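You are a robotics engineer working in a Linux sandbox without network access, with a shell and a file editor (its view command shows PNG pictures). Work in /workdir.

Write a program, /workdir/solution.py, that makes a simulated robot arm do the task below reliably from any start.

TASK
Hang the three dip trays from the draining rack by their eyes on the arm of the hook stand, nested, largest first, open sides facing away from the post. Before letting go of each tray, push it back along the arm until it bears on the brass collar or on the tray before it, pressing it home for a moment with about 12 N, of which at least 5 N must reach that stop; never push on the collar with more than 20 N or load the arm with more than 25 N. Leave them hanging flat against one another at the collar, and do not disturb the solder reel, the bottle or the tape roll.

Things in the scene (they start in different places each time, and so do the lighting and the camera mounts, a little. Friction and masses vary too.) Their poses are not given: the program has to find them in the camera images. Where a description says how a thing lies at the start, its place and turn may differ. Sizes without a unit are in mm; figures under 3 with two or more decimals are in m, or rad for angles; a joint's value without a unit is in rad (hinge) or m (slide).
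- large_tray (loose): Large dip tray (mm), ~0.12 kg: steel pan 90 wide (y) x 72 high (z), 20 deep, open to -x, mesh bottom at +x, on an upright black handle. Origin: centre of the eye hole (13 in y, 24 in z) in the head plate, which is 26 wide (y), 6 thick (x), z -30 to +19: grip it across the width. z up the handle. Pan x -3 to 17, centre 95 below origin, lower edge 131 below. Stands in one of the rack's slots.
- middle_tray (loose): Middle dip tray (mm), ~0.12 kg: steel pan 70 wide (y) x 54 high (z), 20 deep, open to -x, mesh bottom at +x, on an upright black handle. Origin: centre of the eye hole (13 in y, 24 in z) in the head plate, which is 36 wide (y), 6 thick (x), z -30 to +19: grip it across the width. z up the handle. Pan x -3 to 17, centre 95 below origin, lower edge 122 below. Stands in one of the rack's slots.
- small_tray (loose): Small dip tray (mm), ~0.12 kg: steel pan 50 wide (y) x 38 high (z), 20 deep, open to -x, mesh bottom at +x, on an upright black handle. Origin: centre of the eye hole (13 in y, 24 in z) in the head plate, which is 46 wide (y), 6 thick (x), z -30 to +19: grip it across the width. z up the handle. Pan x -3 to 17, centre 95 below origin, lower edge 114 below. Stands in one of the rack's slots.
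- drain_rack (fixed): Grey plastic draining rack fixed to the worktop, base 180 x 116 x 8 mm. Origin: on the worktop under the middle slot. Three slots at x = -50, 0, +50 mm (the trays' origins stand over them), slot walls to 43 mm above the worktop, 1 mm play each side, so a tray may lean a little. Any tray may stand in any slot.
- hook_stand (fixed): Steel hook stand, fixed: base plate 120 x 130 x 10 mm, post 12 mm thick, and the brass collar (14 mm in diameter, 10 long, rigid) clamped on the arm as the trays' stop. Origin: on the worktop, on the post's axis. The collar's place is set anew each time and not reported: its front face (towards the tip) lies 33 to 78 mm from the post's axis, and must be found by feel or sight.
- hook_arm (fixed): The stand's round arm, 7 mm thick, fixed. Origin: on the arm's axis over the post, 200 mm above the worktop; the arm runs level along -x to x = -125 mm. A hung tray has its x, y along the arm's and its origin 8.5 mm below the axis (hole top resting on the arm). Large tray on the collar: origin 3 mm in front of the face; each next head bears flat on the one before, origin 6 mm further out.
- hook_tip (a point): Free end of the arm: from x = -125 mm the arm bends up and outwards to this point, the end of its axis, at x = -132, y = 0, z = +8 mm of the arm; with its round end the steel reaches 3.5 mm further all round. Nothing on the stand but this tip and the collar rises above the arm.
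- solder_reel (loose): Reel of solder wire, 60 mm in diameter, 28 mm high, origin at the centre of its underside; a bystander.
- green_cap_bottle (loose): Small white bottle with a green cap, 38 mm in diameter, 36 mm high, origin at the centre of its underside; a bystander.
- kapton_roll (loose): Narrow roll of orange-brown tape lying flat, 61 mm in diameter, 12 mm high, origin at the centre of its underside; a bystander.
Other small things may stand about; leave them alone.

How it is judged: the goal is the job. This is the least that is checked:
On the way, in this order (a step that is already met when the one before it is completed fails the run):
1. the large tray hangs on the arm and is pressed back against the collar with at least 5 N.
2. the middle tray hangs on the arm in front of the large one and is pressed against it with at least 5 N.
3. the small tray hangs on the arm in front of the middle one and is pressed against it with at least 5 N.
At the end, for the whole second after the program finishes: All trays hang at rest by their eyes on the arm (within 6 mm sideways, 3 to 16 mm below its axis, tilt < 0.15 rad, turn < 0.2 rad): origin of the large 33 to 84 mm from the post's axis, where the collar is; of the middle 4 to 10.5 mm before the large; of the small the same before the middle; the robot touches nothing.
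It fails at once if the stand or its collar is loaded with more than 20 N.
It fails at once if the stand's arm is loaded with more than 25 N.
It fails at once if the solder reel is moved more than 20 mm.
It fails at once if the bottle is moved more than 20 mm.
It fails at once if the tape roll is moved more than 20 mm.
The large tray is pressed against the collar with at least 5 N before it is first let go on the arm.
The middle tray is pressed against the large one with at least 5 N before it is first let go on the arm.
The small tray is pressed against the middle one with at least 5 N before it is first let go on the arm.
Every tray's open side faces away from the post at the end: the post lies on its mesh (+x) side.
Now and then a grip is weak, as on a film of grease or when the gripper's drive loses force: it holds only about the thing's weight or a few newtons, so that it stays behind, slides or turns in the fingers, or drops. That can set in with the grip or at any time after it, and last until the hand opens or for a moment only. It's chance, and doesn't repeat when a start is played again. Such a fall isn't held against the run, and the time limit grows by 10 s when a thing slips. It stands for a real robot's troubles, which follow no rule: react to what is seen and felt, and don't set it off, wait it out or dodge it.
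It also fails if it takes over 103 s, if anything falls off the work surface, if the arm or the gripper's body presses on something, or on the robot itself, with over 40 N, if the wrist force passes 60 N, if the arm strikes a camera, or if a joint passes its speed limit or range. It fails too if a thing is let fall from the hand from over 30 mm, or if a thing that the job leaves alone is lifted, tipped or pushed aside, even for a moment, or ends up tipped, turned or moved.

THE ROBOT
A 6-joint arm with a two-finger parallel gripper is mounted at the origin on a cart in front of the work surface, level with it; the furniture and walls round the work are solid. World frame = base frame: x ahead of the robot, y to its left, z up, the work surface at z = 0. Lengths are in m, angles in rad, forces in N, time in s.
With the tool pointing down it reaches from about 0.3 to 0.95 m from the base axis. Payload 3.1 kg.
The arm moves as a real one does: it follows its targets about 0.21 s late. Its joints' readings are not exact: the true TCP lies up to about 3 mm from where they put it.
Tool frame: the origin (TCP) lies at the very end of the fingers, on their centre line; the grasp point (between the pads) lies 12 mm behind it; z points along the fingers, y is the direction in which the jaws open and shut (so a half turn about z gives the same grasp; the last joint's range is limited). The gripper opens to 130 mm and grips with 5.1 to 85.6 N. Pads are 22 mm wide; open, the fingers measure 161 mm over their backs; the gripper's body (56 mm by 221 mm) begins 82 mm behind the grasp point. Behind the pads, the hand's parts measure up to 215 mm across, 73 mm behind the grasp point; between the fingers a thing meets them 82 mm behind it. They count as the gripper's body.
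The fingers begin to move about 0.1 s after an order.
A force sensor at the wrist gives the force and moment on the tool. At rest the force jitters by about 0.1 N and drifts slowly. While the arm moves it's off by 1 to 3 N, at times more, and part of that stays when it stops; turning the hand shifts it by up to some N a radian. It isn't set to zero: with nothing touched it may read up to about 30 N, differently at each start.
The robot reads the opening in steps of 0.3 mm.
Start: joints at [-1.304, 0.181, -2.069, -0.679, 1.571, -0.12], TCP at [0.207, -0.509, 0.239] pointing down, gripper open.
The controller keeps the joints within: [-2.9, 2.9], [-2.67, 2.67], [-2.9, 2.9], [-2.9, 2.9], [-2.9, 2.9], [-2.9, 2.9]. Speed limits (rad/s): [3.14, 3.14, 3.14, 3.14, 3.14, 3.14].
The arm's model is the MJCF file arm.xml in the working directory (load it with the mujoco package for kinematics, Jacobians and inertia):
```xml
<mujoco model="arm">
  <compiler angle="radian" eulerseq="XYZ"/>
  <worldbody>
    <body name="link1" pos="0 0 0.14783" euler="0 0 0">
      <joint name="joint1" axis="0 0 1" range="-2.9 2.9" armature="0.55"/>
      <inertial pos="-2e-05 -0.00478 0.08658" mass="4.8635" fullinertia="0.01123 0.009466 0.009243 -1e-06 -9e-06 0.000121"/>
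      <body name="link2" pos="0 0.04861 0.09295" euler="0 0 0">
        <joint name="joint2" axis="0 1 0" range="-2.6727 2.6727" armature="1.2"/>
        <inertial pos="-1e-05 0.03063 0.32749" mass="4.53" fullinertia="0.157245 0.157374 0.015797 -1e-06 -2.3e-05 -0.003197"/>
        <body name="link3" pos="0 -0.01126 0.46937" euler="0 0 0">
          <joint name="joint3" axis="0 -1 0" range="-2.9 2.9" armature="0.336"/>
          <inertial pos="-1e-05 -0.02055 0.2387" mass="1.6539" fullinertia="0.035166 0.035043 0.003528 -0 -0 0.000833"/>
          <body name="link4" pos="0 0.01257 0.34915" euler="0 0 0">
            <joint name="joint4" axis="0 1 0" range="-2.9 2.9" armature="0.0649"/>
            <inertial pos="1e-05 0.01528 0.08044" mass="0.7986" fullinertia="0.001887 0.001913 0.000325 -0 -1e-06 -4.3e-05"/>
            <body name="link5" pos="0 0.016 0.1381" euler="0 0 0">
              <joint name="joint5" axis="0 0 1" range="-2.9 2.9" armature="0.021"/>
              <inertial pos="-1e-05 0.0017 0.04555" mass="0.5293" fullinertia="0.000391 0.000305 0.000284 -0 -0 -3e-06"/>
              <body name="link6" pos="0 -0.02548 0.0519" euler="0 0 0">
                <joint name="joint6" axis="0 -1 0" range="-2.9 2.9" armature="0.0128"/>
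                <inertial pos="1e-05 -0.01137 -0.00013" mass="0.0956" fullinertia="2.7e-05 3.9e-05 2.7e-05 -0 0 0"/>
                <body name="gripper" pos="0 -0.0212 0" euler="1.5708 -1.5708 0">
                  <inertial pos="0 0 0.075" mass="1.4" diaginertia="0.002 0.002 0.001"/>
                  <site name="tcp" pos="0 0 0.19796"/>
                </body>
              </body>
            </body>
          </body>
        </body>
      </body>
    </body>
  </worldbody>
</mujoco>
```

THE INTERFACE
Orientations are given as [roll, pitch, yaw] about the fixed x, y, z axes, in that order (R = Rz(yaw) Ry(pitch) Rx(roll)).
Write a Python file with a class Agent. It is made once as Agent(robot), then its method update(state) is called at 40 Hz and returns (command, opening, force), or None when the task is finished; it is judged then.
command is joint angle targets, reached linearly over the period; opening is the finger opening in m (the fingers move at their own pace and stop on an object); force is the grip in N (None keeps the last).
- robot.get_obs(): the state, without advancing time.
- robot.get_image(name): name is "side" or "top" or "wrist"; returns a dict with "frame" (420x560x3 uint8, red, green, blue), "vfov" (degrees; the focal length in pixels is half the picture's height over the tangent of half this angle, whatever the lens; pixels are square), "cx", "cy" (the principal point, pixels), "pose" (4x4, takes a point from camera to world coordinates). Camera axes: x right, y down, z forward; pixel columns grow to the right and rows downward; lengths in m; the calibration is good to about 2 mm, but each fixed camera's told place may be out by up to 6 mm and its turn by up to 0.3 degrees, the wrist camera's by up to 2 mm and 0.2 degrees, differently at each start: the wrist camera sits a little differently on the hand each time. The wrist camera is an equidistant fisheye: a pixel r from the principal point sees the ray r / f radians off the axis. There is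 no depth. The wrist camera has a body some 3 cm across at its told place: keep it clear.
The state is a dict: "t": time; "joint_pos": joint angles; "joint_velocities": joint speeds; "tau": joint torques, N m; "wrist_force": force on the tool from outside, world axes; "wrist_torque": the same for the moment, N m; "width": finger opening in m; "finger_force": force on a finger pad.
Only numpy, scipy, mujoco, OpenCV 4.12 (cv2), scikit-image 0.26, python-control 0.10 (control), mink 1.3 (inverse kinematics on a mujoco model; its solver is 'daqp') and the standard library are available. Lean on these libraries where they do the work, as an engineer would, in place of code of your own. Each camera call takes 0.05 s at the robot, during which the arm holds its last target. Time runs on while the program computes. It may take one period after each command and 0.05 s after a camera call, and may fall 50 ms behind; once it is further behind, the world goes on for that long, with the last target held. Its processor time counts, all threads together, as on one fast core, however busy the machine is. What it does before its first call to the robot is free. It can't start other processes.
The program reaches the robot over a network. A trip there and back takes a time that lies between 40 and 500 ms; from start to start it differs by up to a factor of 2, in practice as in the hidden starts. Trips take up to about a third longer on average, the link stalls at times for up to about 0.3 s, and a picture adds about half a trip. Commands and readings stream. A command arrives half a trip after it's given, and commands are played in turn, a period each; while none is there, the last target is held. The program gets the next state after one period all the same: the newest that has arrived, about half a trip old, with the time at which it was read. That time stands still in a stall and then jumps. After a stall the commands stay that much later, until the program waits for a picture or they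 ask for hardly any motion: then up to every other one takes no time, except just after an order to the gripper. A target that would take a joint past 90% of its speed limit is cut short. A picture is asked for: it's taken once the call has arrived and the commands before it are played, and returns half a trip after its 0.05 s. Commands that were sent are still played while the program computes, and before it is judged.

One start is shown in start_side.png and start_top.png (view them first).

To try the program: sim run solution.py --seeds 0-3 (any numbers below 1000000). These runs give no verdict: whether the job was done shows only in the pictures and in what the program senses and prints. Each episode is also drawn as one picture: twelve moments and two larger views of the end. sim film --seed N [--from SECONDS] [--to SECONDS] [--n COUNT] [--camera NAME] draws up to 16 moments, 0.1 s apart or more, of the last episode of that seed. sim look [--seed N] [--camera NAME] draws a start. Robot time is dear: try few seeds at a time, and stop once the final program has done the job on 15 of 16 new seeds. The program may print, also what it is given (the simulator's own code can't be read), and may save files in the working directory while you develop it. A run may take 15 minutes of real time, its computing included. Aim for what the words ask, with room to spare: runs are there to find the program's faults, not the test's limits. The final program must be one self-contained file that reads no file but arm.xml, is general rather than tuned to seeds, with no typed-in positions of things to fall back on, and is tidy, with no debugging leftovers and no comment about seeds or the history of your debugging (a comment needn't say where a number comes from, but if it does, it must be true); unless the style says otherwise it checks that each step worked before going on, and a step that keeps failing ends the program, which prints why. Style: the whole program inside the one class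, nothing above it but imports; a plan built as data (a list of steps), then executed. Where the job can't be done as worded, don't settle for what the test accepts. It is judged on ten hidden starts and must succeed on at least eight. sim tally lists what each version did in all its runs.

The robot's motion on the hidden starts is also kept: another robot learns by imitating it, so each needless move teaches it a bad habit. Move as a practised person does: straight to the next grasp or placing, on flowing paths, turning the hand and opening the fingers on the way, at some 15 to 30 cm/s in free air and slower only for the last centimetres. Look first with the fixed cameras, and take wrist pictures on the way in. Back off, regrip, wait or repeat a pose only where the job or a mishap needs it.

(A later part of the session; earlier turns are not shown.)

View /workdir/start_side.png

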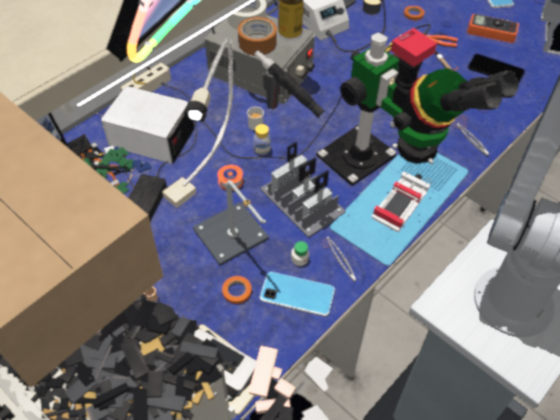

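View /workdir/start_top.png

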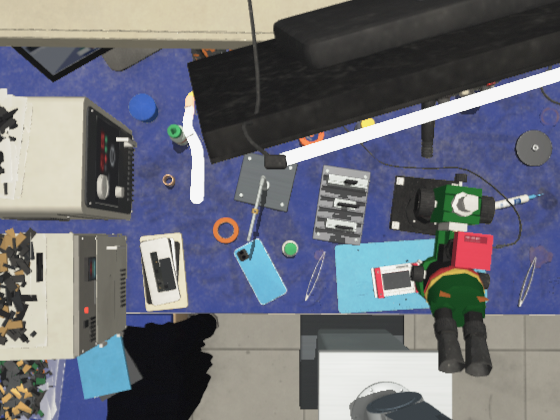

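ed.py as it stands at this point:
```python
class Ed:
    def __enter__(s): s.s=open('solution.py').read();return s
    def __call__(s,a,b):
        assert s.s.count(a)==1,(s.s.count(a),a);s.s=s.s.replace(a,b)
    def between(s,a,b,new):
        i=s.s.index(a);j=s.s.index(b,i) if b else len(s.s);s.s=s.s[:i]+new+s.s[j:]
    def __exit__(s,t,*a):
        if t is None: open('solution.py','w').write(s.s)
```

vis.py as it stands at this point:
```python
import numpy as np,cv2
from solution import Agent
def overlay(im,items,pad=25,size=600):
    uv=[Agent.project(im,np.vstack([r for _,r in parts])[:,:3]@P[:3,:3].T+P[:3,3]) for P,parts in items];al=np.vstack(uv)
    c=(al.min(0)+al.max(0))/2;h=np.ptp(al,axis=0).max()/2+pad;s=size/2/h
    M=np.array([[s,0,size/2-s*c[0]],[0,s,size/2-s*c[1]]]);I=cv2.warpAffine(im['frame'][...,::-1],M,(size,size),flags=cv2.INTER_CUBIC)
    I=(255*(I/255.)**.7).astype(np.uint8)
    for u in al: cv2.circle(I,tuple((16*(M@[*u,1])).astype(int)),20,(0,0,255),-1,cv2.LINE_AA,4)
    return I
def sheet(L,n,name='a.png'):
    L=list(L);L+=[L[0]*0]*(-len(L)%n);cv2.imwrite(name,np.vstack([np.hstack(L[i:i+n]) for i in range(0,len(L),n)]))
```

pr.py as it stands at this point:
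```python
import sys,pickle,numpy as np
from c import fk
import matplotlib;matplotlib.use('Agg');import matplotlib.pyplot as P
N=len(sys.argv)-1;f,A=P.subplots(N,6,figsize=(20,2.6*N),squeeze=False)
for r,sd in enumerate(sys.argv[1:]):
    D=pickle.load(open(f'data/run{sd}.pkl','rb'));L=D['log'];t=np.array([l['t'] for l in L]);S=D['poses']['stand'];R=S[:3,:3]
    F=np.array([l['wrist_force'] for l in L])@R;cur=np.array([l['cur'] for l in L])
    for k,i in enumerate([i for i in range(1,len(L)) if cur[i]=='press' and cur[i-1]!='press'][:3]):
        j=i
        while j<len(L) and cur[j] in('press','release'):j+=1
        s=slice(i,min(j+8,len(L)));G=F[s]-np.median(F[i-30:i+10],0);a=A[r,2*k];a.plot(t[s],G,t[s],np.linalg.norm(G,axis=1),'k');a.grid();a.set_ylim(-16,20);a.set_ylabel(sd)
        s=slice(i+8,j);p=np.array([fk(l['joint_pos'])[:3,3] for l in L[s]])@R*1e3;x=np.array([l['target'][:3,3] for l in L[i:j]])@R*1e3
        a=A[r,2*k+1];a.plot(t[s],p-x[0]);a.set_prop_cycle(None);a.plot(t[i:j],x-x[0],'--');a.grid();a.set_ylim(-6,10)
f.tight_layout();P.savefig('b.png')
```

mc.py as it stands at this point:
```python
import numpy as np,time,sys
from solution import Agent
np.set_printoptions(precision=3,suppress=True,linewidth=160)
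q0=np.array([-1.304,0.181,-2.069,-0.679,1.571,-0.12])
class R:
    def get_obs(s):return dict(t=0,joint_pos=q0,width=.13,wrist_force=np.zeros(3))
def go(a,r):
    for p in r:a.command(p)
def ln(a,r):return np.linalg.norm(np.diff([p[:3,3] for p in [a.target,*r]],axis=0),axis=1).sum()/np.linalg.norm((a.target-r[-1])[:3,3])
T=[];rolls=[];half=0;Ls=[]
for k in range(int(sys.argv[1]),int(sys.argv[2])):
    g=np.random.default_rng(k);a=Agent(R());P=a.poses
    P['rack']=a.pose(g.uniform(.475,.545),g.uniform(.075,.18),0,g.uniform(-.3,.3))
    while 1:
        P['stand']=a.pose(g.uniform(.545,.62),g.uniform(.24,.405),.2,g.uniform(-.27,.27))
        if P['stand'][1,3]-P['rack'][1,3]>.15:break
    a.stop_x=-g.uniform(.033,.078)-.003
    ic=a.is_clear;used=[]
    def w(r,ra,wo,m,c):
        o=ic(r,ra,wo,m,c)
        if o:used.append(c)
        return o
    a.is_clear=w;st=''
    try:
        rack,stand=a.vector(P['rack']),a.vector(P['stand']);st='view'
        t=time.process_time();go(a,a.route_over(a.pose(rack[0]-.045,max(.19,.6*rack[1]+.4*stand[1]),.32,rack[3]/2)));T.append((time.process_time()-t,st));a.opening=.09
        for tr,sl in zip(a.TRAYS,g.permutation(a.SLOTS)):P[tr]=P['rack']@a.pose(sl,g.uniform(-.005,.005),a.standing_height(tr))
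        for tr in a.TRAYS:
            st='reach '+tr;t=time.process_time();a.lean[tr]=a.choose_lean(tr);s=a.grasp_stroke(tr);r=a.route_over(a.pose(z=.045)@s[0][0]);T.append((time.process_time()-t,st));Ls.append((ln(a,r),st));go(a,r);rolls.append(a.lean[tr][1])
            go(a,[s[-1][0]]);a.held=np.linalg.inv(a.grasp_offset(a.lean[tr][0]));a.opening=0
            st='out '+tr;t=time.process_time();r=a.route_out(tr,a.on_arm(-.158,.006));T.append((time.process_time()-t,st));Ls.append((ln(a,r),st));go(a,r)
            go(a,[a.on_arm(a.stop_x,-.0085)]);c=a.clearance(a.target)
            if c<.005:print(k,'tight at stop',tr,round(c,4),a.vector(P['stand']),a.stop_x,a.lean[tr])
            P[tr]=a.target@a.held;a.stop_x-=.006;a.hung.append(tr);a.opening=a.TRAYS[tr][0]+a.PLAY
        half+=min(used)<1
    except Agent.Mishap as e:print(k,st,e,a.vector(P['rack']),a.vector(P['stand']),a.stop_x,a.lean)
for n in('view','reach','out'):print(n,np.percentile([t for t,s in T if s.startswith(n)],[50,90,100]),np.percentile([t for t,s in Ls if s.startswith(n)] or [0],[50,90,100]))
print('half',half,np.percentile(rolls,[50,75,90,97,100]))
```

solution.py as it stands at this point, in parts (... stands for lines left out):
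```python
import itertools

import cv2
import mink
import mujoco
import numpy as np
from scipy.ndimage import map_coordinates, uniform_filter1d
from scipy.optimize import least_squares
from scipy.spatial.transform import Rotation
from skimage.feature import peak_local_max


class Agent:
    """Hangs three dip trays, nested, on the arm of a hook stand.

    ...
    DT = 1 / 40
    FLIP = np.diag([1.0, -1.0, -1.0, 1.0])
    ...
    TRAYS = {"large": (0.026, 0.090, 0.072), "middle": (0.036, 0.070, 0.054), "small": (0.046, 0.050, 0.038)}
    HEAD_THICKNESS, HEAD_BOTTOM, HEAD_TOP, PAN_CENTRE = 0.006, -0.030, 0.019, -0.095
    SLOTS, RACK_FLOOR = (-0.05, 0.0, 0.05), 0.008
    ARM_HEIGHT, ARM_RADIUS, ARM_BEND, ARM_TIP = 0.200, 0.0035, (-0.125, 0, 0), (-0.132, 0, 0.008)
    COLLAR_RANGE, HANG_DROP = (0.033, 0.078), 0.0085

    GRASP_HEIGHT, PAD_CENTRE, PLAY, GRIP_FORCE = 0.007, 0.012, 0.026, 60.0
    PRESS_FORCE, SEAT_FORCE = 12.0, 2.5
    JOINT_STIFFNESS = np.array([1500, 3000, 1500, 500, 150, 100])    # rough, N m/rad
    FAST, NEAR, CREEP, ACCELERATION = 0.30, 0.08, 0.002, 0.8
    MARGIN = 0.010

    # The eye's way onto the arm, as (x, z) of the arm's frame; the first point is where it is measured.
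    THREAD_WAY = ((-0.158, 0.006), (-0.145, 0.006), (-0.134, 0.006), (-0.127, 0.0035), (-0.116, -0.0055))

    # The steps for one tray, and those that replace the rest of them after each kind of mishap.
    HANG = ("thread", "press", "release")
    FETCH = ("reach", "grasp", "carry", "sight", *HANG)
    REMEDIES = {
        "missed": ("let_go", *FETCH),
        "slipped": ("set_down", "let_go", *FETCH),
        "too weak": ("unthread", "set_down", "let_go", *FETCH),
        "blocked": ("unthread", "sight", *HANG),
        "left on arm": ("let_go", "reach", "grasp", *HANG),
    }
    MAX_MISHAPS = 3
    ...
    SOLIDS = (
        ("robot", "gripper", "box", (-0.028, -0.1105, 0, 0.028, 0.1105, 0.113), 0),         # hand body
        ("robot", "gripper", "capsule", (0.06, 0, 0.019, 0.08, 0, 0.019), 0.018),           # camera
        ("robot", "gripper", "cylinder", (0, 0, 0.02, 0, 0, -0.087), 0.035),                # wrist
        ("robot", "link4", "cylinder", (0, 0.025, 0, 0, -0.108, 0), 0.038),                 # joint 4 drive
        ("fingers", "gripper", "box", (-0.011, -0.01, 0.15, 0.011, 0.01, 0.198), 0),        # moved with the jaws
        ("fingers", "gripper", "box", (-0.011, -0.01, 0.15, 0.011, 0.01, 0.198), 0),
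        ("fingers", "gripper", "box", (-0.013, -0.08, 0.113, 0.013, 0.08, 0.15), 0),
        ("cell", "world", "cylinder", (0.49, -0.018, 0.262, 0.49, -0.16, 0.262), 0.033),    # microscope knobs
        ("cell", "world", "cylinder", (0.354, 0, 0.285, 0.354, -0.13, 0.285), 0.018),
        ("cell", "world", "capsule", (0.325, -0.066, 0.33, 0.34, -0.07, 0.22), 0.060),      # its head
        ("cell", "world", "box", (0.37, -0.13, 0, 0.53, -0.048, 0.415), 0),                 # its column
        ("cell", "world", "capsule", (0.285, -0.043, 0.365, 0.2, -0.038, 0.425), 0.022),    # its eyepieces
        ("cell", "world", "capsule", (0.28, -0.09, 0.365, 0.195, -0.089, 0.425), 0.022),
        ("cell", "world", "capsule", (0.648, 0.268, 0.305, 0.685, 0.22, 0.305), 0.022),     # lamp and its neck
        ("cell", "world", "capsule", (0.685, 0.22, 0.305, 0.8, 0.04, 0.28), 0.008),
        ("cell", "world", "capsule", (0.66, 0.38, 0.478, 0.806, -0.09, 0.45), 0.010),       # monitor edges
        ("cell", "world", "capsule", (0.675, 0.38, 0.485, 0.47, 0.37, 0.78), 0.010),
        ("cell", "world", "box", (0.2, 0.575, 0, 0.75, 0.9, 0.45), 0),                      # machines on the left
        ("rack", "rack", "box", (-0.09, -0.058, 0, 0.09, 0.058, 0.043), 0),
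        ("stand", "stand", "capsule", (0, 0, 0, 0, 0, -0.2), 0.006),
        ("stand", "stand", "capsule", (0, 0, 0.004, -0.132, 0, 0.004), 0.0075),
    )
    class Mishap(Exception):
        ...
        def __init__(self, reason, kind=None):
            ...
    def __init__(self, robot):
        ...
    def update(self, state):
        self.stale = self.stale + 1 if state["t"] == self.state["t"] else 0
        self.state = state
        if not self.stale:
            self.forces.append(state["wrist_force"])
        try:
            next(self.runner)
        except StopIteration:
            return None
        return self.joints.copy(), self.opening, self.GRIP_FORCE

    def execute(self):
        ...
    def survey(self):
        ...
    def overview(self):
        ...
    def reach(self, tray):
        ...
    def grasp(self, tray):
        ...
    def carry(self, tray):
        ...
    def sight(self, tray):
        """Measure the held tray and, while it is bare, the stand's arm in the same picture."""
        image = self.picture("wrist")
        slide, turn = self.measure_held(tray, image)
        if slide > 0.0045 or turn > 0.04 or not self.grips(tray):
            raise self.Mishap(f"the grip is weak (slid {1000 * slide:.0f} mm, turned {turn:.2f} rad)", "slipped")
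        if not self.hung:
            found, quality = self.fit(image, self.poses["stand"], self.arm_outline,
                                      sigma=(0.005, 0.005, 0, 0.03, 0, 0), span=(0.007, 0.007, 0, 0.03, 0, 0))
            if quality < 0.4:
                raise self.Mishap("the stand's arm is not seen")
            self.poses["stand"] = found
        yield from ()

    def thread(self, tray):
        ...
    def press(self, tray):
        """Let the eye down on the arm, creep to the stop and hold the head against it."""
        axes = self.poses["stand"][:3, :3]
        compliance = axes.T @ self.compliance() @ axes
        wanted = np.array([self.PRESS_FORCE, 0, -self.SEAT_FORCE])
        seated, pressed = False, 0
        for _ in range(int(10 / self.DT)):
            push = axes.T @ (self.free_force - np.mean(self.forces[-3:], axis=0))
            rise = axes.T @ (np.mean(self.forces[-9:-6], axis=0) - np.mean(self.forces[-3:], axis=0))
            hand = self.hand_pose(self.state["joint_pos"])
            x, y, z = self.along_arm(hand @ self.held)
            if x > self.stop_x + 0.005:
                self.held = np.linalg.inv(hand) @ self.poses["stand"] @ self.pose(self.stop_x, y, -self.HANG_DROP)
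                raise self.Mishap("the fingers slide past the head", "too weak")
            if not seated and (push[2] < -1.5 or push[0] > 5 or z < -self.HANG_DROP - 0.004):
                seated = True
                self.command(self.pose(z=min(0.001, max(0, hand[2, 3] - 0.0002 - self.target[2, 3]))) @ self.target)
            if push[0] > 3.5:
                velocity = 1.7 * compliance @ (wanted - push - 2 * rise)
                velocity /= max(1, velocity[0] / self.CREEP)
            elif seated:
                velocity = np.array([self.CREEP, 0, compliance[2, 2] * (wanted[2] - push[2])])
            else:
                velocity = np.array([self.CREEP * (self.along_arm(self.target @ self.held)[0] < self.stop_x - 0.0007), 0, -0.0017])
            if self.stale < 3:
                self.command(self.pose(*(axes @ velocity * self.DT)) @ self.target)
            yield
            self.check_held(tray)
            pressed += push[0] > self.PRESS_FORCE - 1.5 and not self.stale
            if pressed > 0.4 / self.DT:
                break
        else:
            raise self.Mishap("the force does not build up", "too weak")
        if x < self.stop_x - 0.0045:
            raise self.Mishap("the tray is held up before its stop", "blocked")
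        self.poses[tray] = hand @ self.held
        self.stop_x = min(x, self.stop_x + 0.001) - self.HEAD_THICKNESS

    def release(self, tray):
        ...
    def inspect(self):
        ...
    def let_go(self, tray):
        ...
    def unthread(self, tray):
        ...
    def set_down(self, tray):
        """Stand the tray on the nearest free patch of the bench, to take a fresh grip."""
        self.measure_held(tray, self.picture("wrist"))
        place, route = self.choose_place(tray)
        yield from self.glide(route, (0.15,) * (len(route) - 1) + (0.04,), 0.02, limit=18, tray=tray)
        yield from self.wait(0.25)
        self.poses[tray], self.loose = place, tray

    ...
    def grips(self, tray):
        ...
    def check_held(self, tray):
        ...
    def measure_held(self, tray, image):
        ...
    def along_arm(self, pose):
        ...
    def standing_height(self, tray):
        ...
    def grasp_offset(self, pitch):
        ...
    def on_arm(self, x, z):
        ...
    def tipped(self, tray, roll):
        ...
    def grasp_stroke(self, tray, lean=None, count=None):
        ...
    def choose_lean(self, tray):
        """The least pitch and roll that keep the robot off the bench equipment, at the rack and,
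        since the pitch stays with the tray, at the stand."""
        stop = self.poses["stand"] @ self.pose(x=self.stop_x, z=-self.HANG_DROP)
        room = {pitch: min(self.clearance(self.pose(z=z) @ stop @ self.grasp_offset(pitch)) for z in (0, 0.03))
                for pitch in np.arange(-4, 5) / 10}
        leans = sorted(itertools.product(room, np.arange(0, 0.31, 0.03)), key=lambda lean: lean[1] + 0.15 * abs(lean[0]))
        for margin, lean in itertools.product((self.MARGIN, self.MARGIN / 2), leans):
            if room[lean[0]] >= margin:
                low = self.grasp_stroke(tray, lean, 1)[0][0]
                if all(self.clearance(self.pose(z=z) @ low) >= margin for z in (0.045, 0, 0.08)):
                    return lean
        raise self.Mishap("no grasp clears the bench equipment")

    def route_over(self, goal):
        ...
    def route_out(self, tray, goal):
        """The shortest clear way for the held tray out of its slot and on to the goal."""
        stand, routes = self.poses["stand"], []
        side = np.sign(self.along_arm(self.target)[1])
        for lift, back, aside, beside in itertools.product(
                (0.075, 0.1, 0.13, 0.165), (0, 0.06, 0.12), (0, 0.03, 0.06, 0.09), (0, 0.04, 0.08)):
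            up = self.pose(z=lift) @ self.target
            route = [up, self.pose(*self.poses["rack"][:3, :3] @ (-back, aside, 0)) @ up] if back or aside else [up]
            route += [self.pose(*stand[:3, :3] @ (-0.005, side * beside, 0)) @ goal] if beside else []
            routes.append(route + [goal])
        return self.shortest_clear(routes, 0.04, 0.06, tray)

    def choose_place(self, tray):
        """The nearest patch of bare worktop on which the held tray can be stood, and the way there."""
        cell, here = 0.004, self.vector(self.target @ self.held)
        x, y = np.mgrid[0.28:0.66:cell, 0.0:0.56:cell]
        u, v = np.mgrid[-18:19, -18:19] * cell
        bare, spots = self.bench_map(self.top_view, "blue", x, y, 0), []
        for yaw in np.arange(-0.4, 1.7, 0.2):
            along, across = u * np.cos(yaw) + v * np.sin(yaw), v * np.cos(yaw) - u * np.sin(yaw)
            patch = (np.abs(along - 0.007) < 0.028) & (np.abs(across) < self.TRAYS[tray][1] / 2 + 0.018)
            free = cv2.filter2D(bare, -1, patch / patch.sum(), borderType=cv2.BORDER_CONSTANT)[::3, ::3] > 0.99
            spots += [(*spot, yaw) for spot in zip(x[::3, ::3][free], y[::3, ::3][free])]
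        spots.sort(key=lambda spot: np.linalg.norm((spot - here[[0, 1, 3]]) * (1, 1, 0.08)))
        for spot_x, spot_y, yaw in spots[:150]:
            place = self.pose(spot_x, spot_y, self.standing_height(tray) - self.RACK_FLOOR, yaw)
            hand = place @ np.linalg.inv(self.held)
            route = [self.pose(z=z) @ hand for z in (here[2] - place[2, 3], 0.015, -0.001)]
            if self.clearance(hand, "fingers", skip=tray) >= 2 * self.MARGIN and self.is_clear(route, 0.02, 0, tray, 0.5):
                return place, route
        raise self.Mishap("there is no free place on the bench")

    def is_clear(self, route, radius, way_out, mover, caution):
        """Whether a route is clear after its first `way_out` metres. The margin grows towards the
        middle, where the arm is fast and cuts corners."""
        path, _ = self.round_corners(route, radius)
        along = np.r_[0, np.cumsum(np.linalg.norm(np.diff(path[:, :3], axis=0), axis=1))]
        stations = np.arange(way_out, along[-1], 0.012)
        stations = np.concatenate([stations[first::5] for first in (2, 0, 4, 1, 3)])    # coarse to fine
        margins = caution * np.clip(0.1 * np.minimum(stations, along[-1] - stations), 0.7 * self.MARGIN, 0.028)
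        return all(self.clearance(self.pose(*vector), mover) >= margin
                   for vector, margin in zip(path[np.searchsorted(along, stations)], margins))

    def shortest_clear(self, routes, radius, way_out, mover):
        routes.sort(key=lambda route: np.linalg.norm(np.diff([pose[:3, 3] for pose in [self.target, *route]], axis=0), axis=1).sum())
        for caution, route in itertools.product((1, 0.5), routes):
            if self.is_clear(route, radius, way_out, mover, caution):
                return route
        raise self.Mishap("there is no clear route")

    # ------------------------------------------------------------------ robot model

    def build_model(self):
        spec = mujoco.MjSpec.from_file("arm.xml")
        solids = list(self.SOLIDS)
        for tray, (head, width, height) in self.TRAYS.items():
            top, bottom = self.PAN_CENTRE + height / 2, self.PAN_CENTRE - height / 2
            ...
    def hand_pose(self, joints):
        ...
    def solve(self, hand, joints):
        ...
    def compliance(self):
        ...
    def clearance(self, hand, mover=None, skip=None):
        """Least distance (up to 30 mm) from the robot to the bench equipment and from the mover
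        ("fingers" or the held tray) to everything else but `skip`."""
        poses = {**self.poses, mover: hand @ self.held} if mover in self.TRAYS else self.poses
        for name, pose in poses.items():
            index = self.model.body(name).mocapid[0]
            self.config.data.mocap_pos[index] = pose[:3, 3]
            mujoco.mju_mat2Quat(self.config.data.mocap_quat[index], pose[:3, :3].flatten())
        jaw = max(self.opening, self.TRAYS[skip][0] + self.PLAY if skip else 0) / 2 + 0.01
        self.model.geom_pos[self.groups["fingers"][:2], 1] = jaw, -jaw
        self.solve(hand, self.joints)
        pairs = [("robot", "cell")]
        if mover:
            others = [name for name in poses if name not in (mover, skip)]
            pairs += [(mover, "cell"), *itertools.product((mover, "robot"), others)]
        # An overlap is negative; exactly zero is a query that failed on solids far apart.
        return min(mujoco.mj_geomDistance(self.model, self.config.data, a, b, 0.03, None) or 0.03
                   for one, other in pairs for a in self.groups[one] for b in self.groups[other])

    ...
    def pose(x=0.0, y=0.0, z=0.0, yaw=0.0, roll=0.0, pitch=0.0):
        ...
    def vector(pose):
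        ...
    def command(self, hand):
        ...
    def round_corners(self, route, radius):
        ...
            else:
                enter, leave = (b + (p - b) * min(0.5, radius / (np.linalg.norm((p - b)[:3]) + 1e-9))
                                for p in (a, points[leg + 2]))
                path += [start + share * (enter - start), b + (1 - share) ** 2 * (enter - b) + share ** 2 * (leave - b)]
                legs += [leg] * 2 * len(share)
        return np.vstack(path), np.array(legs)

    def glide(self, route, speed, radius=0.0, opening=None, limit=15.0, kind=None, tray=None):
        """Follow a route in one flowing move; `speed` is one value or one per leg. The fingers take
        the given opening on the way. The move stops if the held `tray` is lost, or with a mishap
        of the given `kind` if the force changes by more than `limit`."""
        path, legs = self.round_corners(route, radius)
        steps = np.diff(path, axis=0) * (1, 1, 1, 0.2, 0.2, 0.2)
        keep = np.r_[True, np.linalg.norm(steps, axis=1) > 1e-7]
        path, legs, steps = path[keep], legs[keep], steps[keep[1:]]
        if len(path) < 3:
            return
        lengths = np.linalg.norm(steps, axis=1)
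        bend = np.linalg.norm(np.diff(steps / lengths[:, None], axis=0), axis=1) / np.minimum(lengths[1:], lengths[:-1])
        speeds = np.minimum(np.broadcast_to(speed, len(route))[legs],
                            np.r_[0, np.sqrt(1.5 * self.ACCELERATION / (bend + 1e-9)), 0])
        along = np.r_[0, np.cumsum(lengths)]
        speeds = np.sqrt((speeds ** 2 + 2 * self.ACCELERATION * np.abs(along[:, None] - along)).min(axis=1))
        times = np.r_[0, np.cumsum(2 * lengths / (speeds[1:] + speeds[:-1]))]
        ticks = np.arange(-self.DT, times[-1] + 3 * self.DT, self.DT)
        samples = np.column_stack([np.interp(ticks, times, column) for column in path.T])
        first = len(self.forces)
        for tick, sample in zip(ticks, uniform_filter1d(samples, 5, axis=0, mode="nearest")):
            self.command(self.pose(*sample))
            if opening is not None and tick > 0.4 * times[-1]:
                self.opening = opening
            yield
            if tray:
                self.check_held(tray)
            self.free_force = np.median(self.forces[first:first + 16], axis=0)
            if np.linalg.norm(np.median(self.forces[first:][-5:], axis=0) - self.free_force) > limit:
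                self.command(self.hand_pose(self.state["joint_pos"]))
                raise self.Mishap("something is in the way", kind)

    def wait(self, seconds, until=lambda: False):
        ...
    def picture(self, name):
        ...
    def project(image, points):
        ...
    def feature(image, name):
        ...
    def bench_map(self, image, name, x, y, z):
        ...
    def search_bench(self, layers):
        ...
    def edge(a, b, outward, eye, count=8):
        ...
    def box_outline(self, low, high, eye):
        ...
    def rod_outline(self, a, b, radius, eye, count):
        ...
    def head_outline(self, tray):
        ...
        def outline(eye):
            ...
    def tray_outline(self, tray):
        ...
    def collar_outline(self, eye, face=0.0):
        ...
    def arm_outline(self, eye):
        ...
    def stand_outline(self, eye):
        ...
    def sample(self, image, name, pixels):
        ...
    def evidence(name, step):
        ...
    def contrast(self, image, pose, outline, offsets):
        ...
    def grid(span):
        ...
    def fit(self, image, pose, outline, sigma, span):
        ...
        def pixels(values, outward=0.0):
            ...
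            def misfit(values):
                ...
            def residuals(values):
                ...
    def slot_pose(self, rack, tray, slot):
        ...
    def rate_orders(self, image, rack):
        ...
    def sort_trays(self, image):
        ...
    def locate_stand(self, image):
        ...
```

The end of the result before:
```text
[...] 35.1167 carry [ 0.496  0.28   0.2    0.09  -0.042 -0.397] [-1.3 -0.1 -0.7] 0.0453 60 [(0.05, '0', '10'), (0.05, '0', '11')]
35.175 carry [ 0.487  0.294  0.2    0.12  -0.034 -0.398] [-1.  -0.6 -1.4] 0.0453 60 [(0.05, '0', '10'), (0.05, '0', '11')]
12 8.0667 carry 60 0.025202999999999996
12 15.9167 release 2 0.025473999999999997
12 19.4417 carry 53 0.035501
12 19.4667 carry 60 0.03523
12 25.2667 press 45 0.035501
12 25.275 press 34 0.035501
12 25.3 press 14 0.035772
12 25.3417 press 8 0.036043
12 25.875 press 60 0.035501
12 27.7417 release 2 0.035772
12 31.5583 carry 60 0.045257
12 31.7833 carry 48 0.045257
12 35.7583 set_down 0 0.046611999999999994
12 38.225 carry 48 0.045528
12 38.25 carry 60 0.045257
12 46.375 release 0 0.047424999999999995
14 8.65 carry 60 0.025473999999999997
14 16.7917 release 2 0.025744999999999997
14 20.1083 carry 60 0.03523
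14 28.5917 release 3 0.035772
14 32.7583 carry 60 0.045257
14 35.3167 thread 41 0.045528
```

```bash
cd /workdir; python - <<'E'
from ed import Ed
with Ed() as rep:
    rep('''        if not self.stale:
            self.forces.append(state["wrist_force"])
''','''        self.forces.append(state["wrist_force"])
''')
    rep('((-0.158, 0.006), (-0.145','((-0.162, 0.006), (-0.145')
    rep('np.arange(-4, 5) / 10','np.arange(-2, 5) / 10')
    rep('key=lambda lean: lean[1] + 0.15 * abs(lean[0]))','key=lambda lean: lean[1] + max(0.15 * lean[0], -0.7 * lean[0]))')
    rep('if slide > 0.0045 or turn > 0.04 or','if slide > 0.008 or turn > 0.06 or')
    rep.between('    def is_clear(','    # ------------------------------------------------------------------ robot model','''    def is_clear(self, route, speed, radius, way_out, mover, caution):
        """Whether the path that the lagging arm will take is clear after its first `way_out` metres.
        The margin grows towards the middle, where the arm is fast."""
        samples = self.trajectory(route, speed, radius)
        samples = np.pad(samples, ((0, 12), (0, 0)), mode="edge")
        follow = self.DT / (self.LAG + self.DT)
        path = samples[0] + lfilter([follow], [1, follow - 1], samples - samples[0], axis=0)
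        along = np.r_[0, np.cumsum(np.linalg.norm(np.diff(path[:, :3], axis=0), axis=1))]
        stations = np.arange(way_out, along[-1], 0.01)
        stations = np.concatenate([stations[first::5] for first in (2, 0, 4, 1, 3)])    # coarse to fine
        margins = caution * np.clip(0.1 * np.minimum(stations, along[-1] - stations), 0.8 * self.MARGIN, 0.028)
        return all(self.clearance(self.pose(*vector), mover) >= margin
                   for vector, margin in zip(path[np.searchsorted(along, stations)], margins))

    def shortest_clear(self, routes, radius, way_out, mover):
        def length(route):
            return np.linalg.norm(np.diff([pose[:3, 3] for pose in [self.target, *route]], axis=0), axis=1).sum()

        for caution, route in itertools.product((1, 0.5), sorted(routes, key=length)):
            if self.is_clear(route, self.FAST, radius, way_out, mover, caution):
                return route
        raise self.Mishap("there is no clear route")

''')
    rep('self.is_clear(route, 0.02, 0, tray, 0.5)','self.is_clear(route, self.FAST / 2, 0.02, 0, tray, 0.5)')
    rep('(0.15,) * (len(route) - 1) + (0.04,)','(self.FAST / 2, self.FAST / 2, 0.04)')
    rep('from scipy.spatial','from scipy.signal import lfilter\nfrom scipy.spatial')
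    rep('    MARGIN = 0.010\n','    LAG, MARGIN = 0.11, 0.010    # time constant with which the arm follows; clearance kept\n')
    rep.between('    def glide(','        path, legs = self.round_corners','''    def trajectory(self, route, speed, radius):
        """Pose vectors, one per period, for a route; `speed` is one value or one per leg."""
''')
    rep('''        if len(path) < 3:
            return
''','''        if len(path) < 3:
            return path
''')
    rep.between('        first = len(self.forces)','            yield\n            if tray:','''        return uniform_filter1d(samples, 5, axis=0, mode="nearest")

    def glide(self, route, speed, radius=0.0, opening=None, limit=15.0, kind=None, tray=None):
        """Follow a route in one flowing move, with the fingers taking the given opening on the way.
        The move stops if the held `tray` is lost, or with a mishap of the given `kind` if the force
        changes by more than `limit`."""
        samples, first = self.trajectory(route, speed, radius), len(self.forces)
        for tick, sample in enumerate(samples):
            self.command(self.pose(*sample))
            if opening is not None and tick > 0.4 * len(samples):
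                self.opening = opening
''')
    rep('''        jaw = max(self.opening, self.TRAYS[skip][0] + self.PLAY if skip else 0) / 2 + 0.01
        self.model.geom_pos[self.groups["fingers"][:2], 1] = jaw, -jaw
''','''        opening = self.TRAYS[mover][0] if mover in self.TRAYS else self.TRAYS[skip][0] + self.PLAY if skip else self.opening
        self.model.geom_pos[self.groups["fingers"][:2], 1] = opening / 2 + 0.01, -opening / 2 - 0.01
''')
    rep('itertools.product((mover, "robot"), others)','itertools.product({mover, "fingers", "robot"}, others)')
    rep.between('        compliance = axes.T','        seated, pressed','''        compliance = axes.T @ self.compliance() @ axes
''')
    rep('''            rise = axes.T @ (np.mean(self.forces[-9:-6], axis=0) - np.mean(self.forces[-3:], axis=0))
''','''            earlier = axes.T @ (self.free_force - np.mean(self.forces[-11:-8], axis=0))
''')
    rep('''                velocity = 1.7 * compliance @ (wanted - push - 2 * rise)
                velocity /= max(1, velocity[0] / self.CREEP)
''','''                # Steer by the force that the commands already under way will bring.
                coming = push + 2.2 * (push - earlier)
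                lack = min(self.PRESS_FORCE + 0.7 - coming[0], self.MAX_LOAD - np.linalg.norm(coming))
                least = -self.CREEP if np.linalg.norm(push) > self.MAX_LOAD else 0
                velocity = compliance[0] / compliance[0, 0] * np.clip(0.0006 * lack, least, 1.25 * self.CREEP)
''')
    rep('(wanted[2] - push[2])','(-self.SEAT_FORCE - push[2])')
    rep('PRESS_FORCE, SEAT_FORCE = 12.0, 2.5','PRESS_FORCE, SEAT_FORCE, MAX_LOAD = 12.0, 2.5, 15.5')
    rep('pressed += push[0] > self.PRESS_FORCE - 1.5','pressed += push[0] > self.PRESS_FORCE - 1.2')
E
sed -i 's/def w(r,ra,wo,m,c):/def w(r,sp,ra,wo,m,c):/; s/o=ic(r,ra/o=ic(r,sp,ra/; s/a.on_arm(-.158,.006)/a.on_arm(*a.THREAD_WAY[0])/' mc.py
for i in 0 1 2 3; do python mc.py $((i*50)) $((i*50+50)) > mc$i.log & done; wait; cat mc?.log
cat > pl.py <<'E'
import pickle,numpy as np,sys,time
from vis import *
np.set_printoptions(precision=3,suppress=True,linewidth=190)
out=[]
for sd in sys.argv[1:]:
    D=pickle.load(open(f'data/run{sd}.pkl','rb'));L=D['log']
    class R:
        def get_obs(s):return L[0]
    a=Agent(R());a.poses=dict(D['poses']);a.top_view=D['ims'][0];r=[]
    for tr,p in(('large',.3),('large',0),('small',0)):
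        a.poses=dict(D['poses'])
        if tr=='large':[a.poses.pop(t) for t in('middle','small')]
        a.held=np.linalg.inv(a.grasp_offset(p));a.joints=np.array([.5,.2,-2,-.7,1.57,0]);a.command(a.on_arm(*a.THREAD_WAY[0]));t=time.time()
        try:r.append((a.vector(a.choose_place(tr)[0])[[0,1,3]],round(time.time()-t,2)))
        except Agent.Mishap:r.append('NONE')
    print(sd,a.vector(a.poses['stand'])[[0,1,3]],*r)
    im=a.top_view;x,y=np.mgrid[0.25:0.7:.002,0:0.6:.002];m=a.bench_map(im,'blue',x,y,0)
    I=cv2.remap(im['frame'],a.project(im,np.dstack([x,y,0*x])).astype(np.float32),None,1)[...,::-1].copy();I[m<.9,2]=255
    out.append(cv2.resize(I[::-1,::-1],None,fx=1.5,fy=1.5))
sheet(out,4)
E
python pl.py 0 1 2 3 4 5 6 7 8 9 10 11 12 13 14 15 16 17
```

View /workdir/a.png

```text
41 reach middle no grasp clears the bench equipment [ 0.542  0.156  0.    -0.224  0.     0.   ] [ 0.607  0.38   0.2   -0.081  0.     0.   ] -0.06501341556219568 {'large': (np.float64(0.0), np.float64(0.0))}
view [0.145 0.163 0.172] [0. 0. 0.]
reach [0.025 0.038 0.058] [1.336 1.466 1.737]
out [0.032 0.128 0.251] [1.309 1.585 1.959]
half 0 [0.    0.06  0.099 0.18  0.21 ]
66 reach middle no grasp clears the bench equipment [ 0.54   0.148  0.    -0.256  0.     0.   ] [0.592 0.318 0.2   0.188 0.    0.   ] -0.04662727197048327 {'large': (np.float64(0.1), np.float64(0.0))}
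82 reach large no grasp clears the bench equipment [ 0.545  0.165  0.    -0.169  0.     0.   ] [ 0.556  0.325  0.2   -0.076  0.     0.   ] -0.07481981896226002 {}
98 reach small no grasp clears the bench equipment [ 0.541  0.164  0.    -0.257  0.     0.   ] [0.615 0.35  0.2   0.036 0.    0.   ] -0.060444057725572 {'large': (np.float64(0.0), np.float64(0.0)), 'middle': (np.float64(0.0), np.float64(0.0))}
view [0.141 0.157 0.168] [0. 0. 0.]
reach [0.023 0.038 0.084] [1.347 1.46  1.772]
out [0.032 0.146 0.444] [1.322 1.649 2.513]
half 2 [0.    0.037 0.15  0.18  0.24 ]
view [0.142 0.158 0.172] [0. 0. 0.]
reach [0.026 0.039 0.059] [1.336 1.457 1.568]
out [0.031 0.114 0.505] [1.307 1.52  2.361]
half 1 [0.   0.09 0.15 0.21 0.27]
164 out large there is no clear route [ 0.48   0.112  0.    -0.08   0.     0.   ] [0.557 0.269 0.2   0.251 0.    0.   ] -0.06005131373845857 {'large': (np.float64(0.2), np.float64(0.0))}
191 reach small no grasp clears the bench equipment [ 0.543  0.158  0.    -0.239  0.     0.   ] [0.575 0.338 0.2   0.101 0.    0.   ] -0.06109969725954671 {'large': (np.float64(0.0), np.float64(0.0)), 'middle': (np.float64(0.0), np.float64(0.0))}
view [0.141 0.159 0.171] [0. 0. 0.]
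reach [0.025 0.039 0.061] [1.346 1.457 1.712]
out [0.032 0.146 0.543] [1.317 1.589 2.477]
half 2 [0.   0.06 0.15 0.21 0.24]
0 [ 0.57   0.236 -0.249] (array([ 0.424,  0.408, -0.   ]), 0.04) (array([ 0.424,  0.408, -0.   ]), 0.02) (array([ 0.424,  0.396, -0.4  ]), 0.04)
1 [ 0.557  0.32  -0.11 ] (array([ 0.34,  0.42, -0.4 ]), 0.02) (array([ 0.34,  0.42, -0.4 ]), 0.02) (array([ 0.364,  0.42 , -0.2  ]), 0.03)
2 [ 0.577  0.343 -0.076] (array([ 0.352,  0.42 , -0.4  ]), 0.03) (array([ 0.352,  0.42 , -0.4  ]), 0.02) (array([ 0.4  ,  0.408, -0.2  ]), 0.03)
3 [ 0.584  0.354 -0.263] (array([ 0.34 ,  0.408, -0.2  ]), 0.03) (array([ 0.4 ,  0.42, -0.4 ]), 0.02) (array([ 0.4  ,  0.408, -0.2  ]), 0.03)
4 [0.55  0.392 0.155] (array([0.316, 0.408, 0.2  ]), 0.02) (array([0.316, 0.408, 0.2  ]), 0.02) (array([0.352, 0.408, 0.2  ]), 0.02)
5 [0.598 0.346 0.038] (array([ 0.412,  0.42 , -0.4  ]), 0.04) (array([ 0.424,  0.408, -0.2  ]), 0.03) (array([ 0.424,  0.384, -0.4  ]), 0.03)
6 [0.582 0.353 0.079] (array([ 0.34 ,  0.408, -0.4  ]), 0.02) (array([ 0.34 ,  0.408, -0.4  ]), 0.02) (array([ 0.388,  0.408, -0.   ]), 0.02)
7 [ 0.593  0.352 -0.18 ] (array([ 0.352,  0.42 , -0.4  ]), 0.04) (array([ 0.412,  0.42 , -0.2  ]), 0.02) (array([ 0.412,  0.408, -0.2  ]), 0.02)
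8 [0.576 0.354 0.237] (array([0.328, 0.408, 0.4  ]), 0.06) (array([0.328, 0.408, 0.4  ]), 0.06) NONE
9 [ 0.557  0.387 -0.112] (array([ 0.388,  0.228, -0.4  ]), 0.05) (array([ 0.388,  0.228, -0.4  ]), 0.05) (array([ 0.364,  0.408, -0.   ]), 0.02)
10 [0.563 0.375 0.205] (array([ 0.34,  0.42, -0.  ]), 0.02) (array([ 0.34,  0.42, -0.  ]), 0.02) (array([ 0.364,  0.408, -0.   ]), 0.04)
11 [ 0.614  0.373 -0.251] NONE NONE (array([ 0.436,  0.432, -0.4  ]), 0.03)
12 [0.623 0.346 0.111] (array([ 0.424,  0.408, -0.2  ]), 0.05) (array([ 0.436,  0.372, -0.   ]), 0.02) (array([ 0.436,  0.372, -0.2  ]), 0.03)
13 [ 0.589  0.307 -0.236] (array([ 0.352,  0.42 , -0.4  ]), 0.05) (array([ 0.436,  0.42 , -0.4  ]), 0.02) (array([ 0.424,  0.396, -0.4  ]), 0.03)
14 [0.626 0.331 0.225] NONE NONE NONE
15 [0.604 0.379 0.235] (array([ 0.412,  0.42 , -0.4  ]), 0.07) (array([ 0.424,  0.408, -0.2  ]), 0.03) (array([ 0.412,  0.396, -0.   ]), 0.04)
16 [0.586 0.325 0.072] (array([0.4  , 0.216, 0.4  ]), 0.03) (array([0.412, 0.216, 0.2  ]), 0.02) (array([0.4 , 0.24, 0.2 ]), 0.03)
17 [ 0.581  0.304 -0.177] (array([ 0.34,  0.42, -0.4 ]), 0.02) (array([ 0.34,  0.42, -0.4 ]), 0.02) (array([ 0.376,  0.408, -0.   ]), 0.02)
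```

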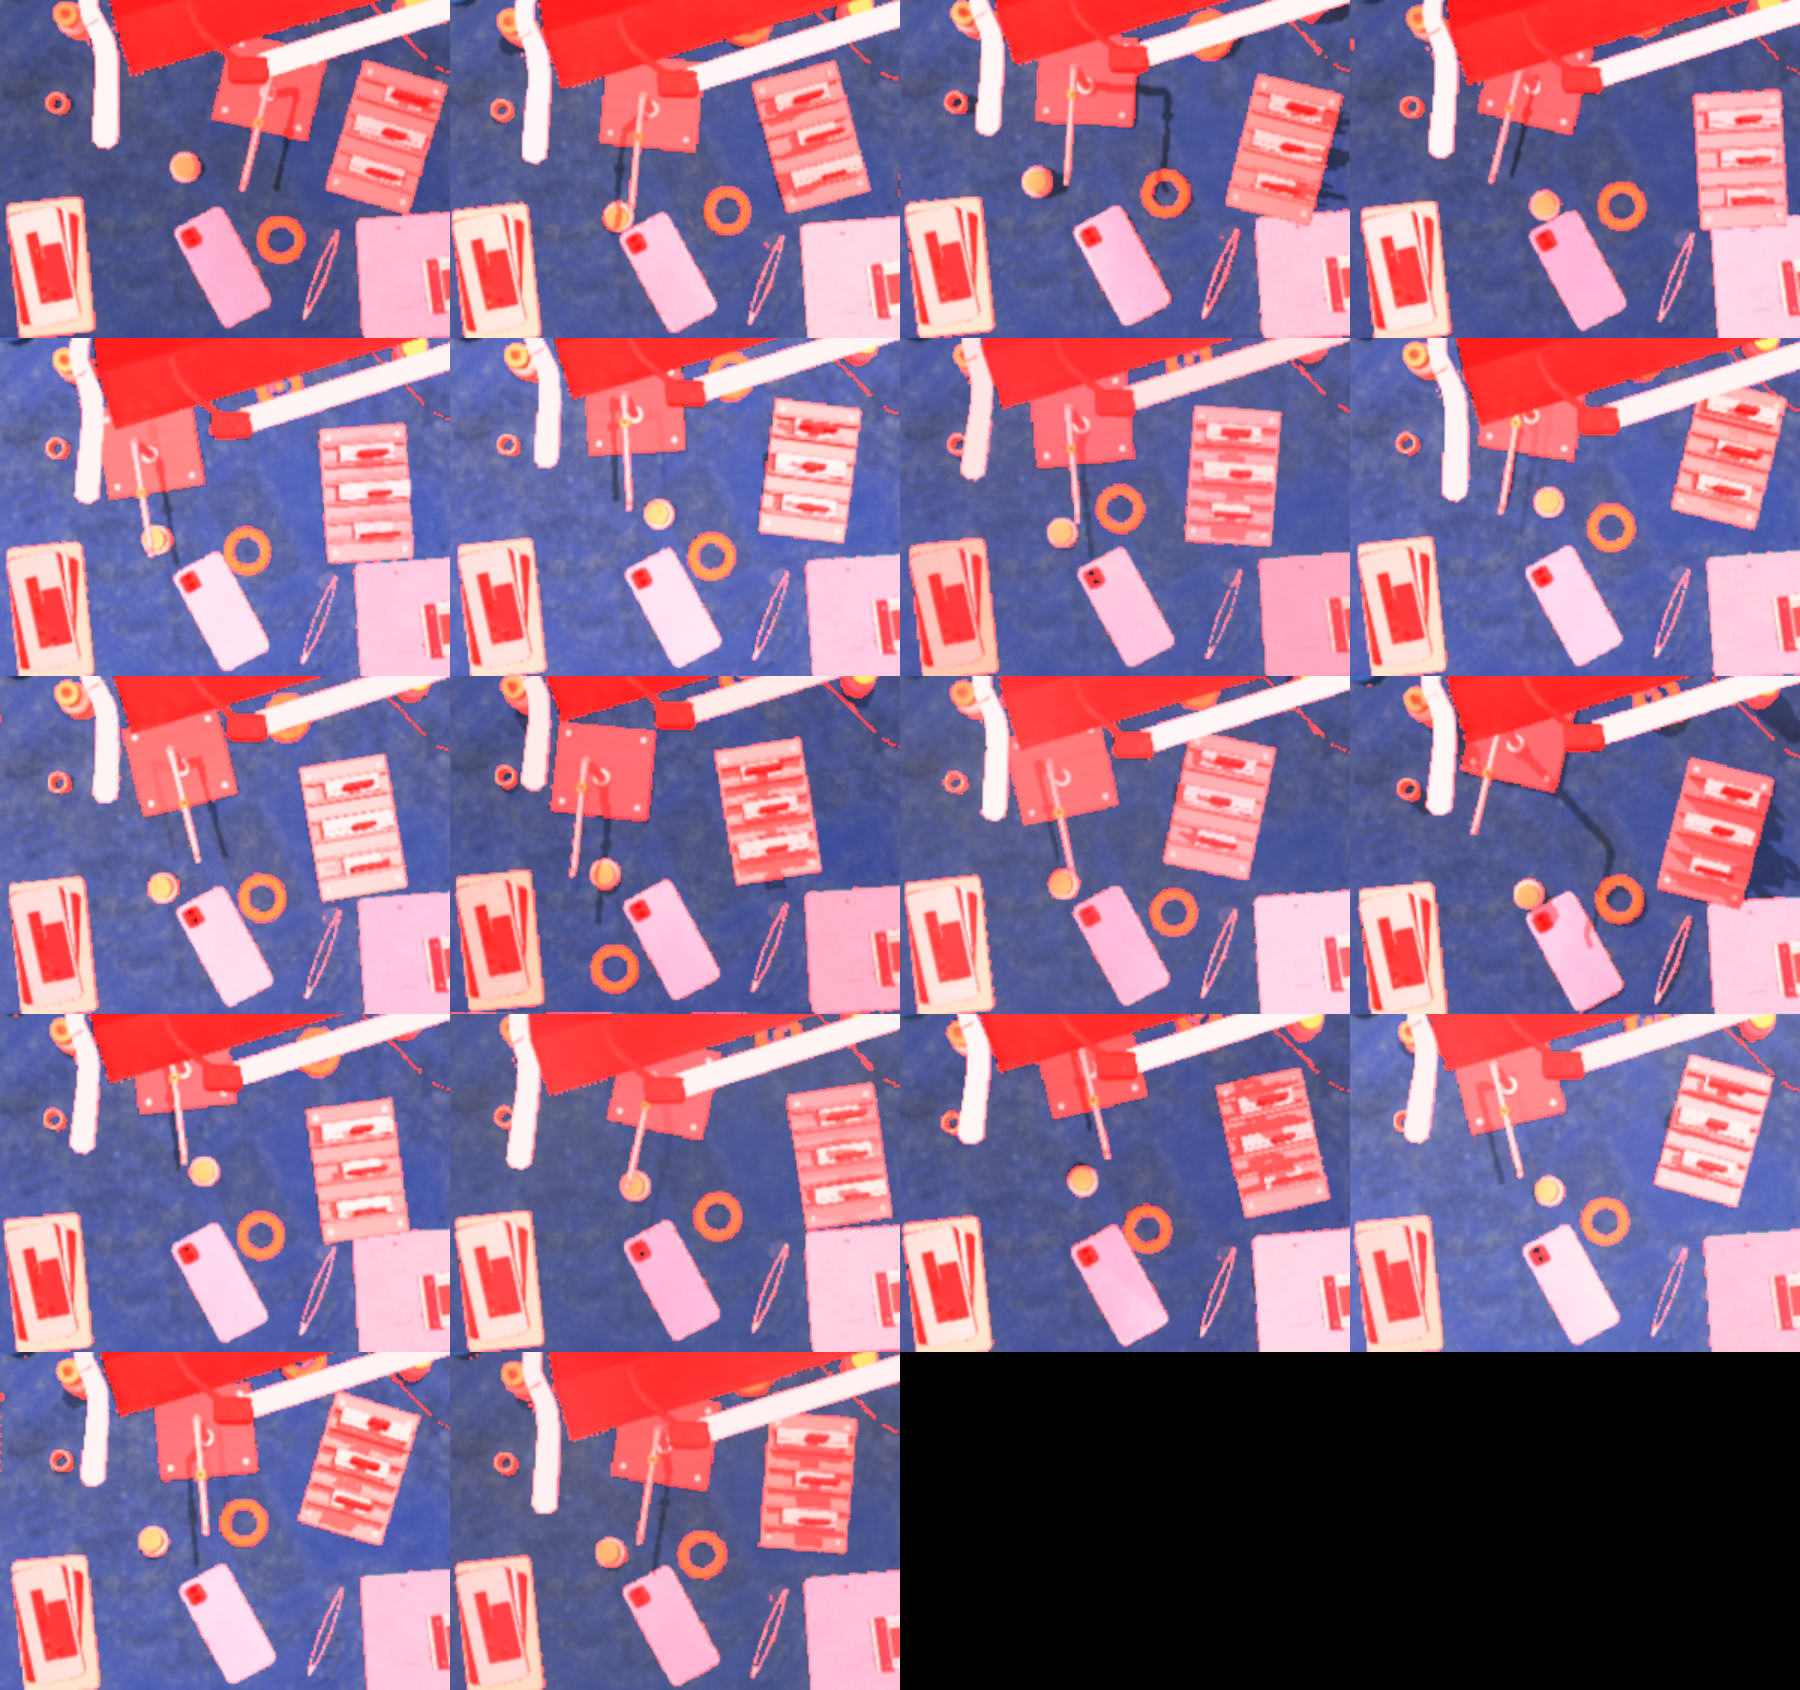

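```bash
cd /workdir; python - <<'E'
from ed import Ed
with Ed() as rep:
    rep('np.arange(-2, 5) / 10','np.arange(-4, 5) / 10')
    rep('max(0.15 * lean[0], -0.7 * lean[0])','max(0.15 * lean[0], -lean[0])')
    rep('np.arange(-0.4, 1.7, 0.2)','np.arange(-0.3, 1.6, 0.3)')
    rep('spots[:150]','spots')
    rep('''            route = [self.pose(z=z) @ hand for z in (here[2] - place[2, 3], 0.015, -0.001)]
''','''            route = [away, *(self.pose(z=z) @ hand for z in (here[2] - place[2, 3], 0.015, -0.001))]
''')
    rep('''        for spot_x, spot_y, yaw in spots''','''        away = self.pose(*self.poses["stand"][:3, 0] * -0.02) @ self.target
        for spot_x, spot_y, yaw in spots''')
    rep('(self.FAST / 2, self.FAST / 2, 0.04)','(*[self.FAST / 2] * 3, 0.04)')
    rep('''            route += [self.pose(*stand[:3, :3] @ (-0.005, side * beside, 0)) @ goal] if beside else []
''','''            route += [self.pose(*stand[:3, :3] @ (-0.01, side * beside, max(0, lift - 0.1))) @ goal] if beside else []
''')
E
for i in 0 1 2 3; do python mc.py $((i*50)) $((i*50+50)) > mc$i.log & done; wait; cat mc?.log; python pl.py 4 8 9 11 14 15 16
```

```text
view [0.151 0.164 0.182] [0. 0. 0.]
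reach [0.027 0.04  0.058] [1.337 1.464 1.737]
out [0.03  0.129 0.255] [1.314 1.582 1.959]
half 0 [0.    0.06  0.093 0.18  0.21 ]
view [0.151 0.162 0.17 ] [0. 0. 0.]
reach [0.027 0.042 0.075] [1.347 1.464 1.772]
out [0.032 0.187 0.479] [1.323 1.691 2.513]
half 2 [0.    0.052 0.15  0.18  0.24 ]
view [0.148 0.159 0.172] [0. 0. 0.]
reach [0.028 0.04  0.058] [1.336 1.457 1.568]
out [0.031 0.121 0.655] [1.31  1.534 2.263]
half 1 [0.   0.09 0.15 0.21 0.27]
view [0.151 0.163 0.184] [0. 0. 0.]
reach [0.028 0.045 0.069] [1.346 1.459 1.854]
out [0.031 0.167 0.535] [1.321 1.671 2.477]
half 1 [0.   0.06 0.15 0.21 0.24]
4 [0.55  0.392 0.155] (array([0.316, 0.408, 0.3  ]), 0.02) (array([0.316, 0.408, 0.3  ]), 0.01) (array([ 0.352,  0.408, -0.   ]), 0.02)
8 [0.576 0.354 0.237] (array([0.328, 0.408, 0.3  ]), 0.04) (array([0.328, 0.408, 0.3  ]), 0.04) (array([ 0.364,  0.408, -0.   ]), 0.06)
9 [ 0.557  0.387 -0.112] (array([0.484, 0.288, 1.2  ]), 0.05) (array([0.484, 0.288, 1.2  ]), 0.04) (array([ 0.364,  0.408, -0.   ]), 0.02)
11 [ 0.614  0.373 -0.251] (array([0.472, 0.312, 0.9  ]), 0.12) (array([0.46, 0.3 , 0.3 ]), 0.1) (array([ 0.436,  0.432, -0.3  ]), 0.02)
14 [0.626 0.331 0.225] (array([ 0.436,  0.408, -0.3  ]), 0.08) (array([0.496, 0.228, 0.9  ]), 0.05) (array([0.484, 0.24 , 0.9  ]), 0.06)
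15 [0.604 0.379 0.235] (array([ 0.412,  0.42 , -0.3  ]), 0.04) (array([0.4  , 0.408, 0.3  ]), 0.02) (array([ 0.412,  0.396, -0.   ]), 0.03)
16 [0.586 0.325 0.072] (array([0.4  , 0.216, 0.3  ]), 0.02) (array([0.412, 0.216, 0.3  ]), 0.02) (array([0.412, 0.24 , 0.3  ]), 0.02)
```

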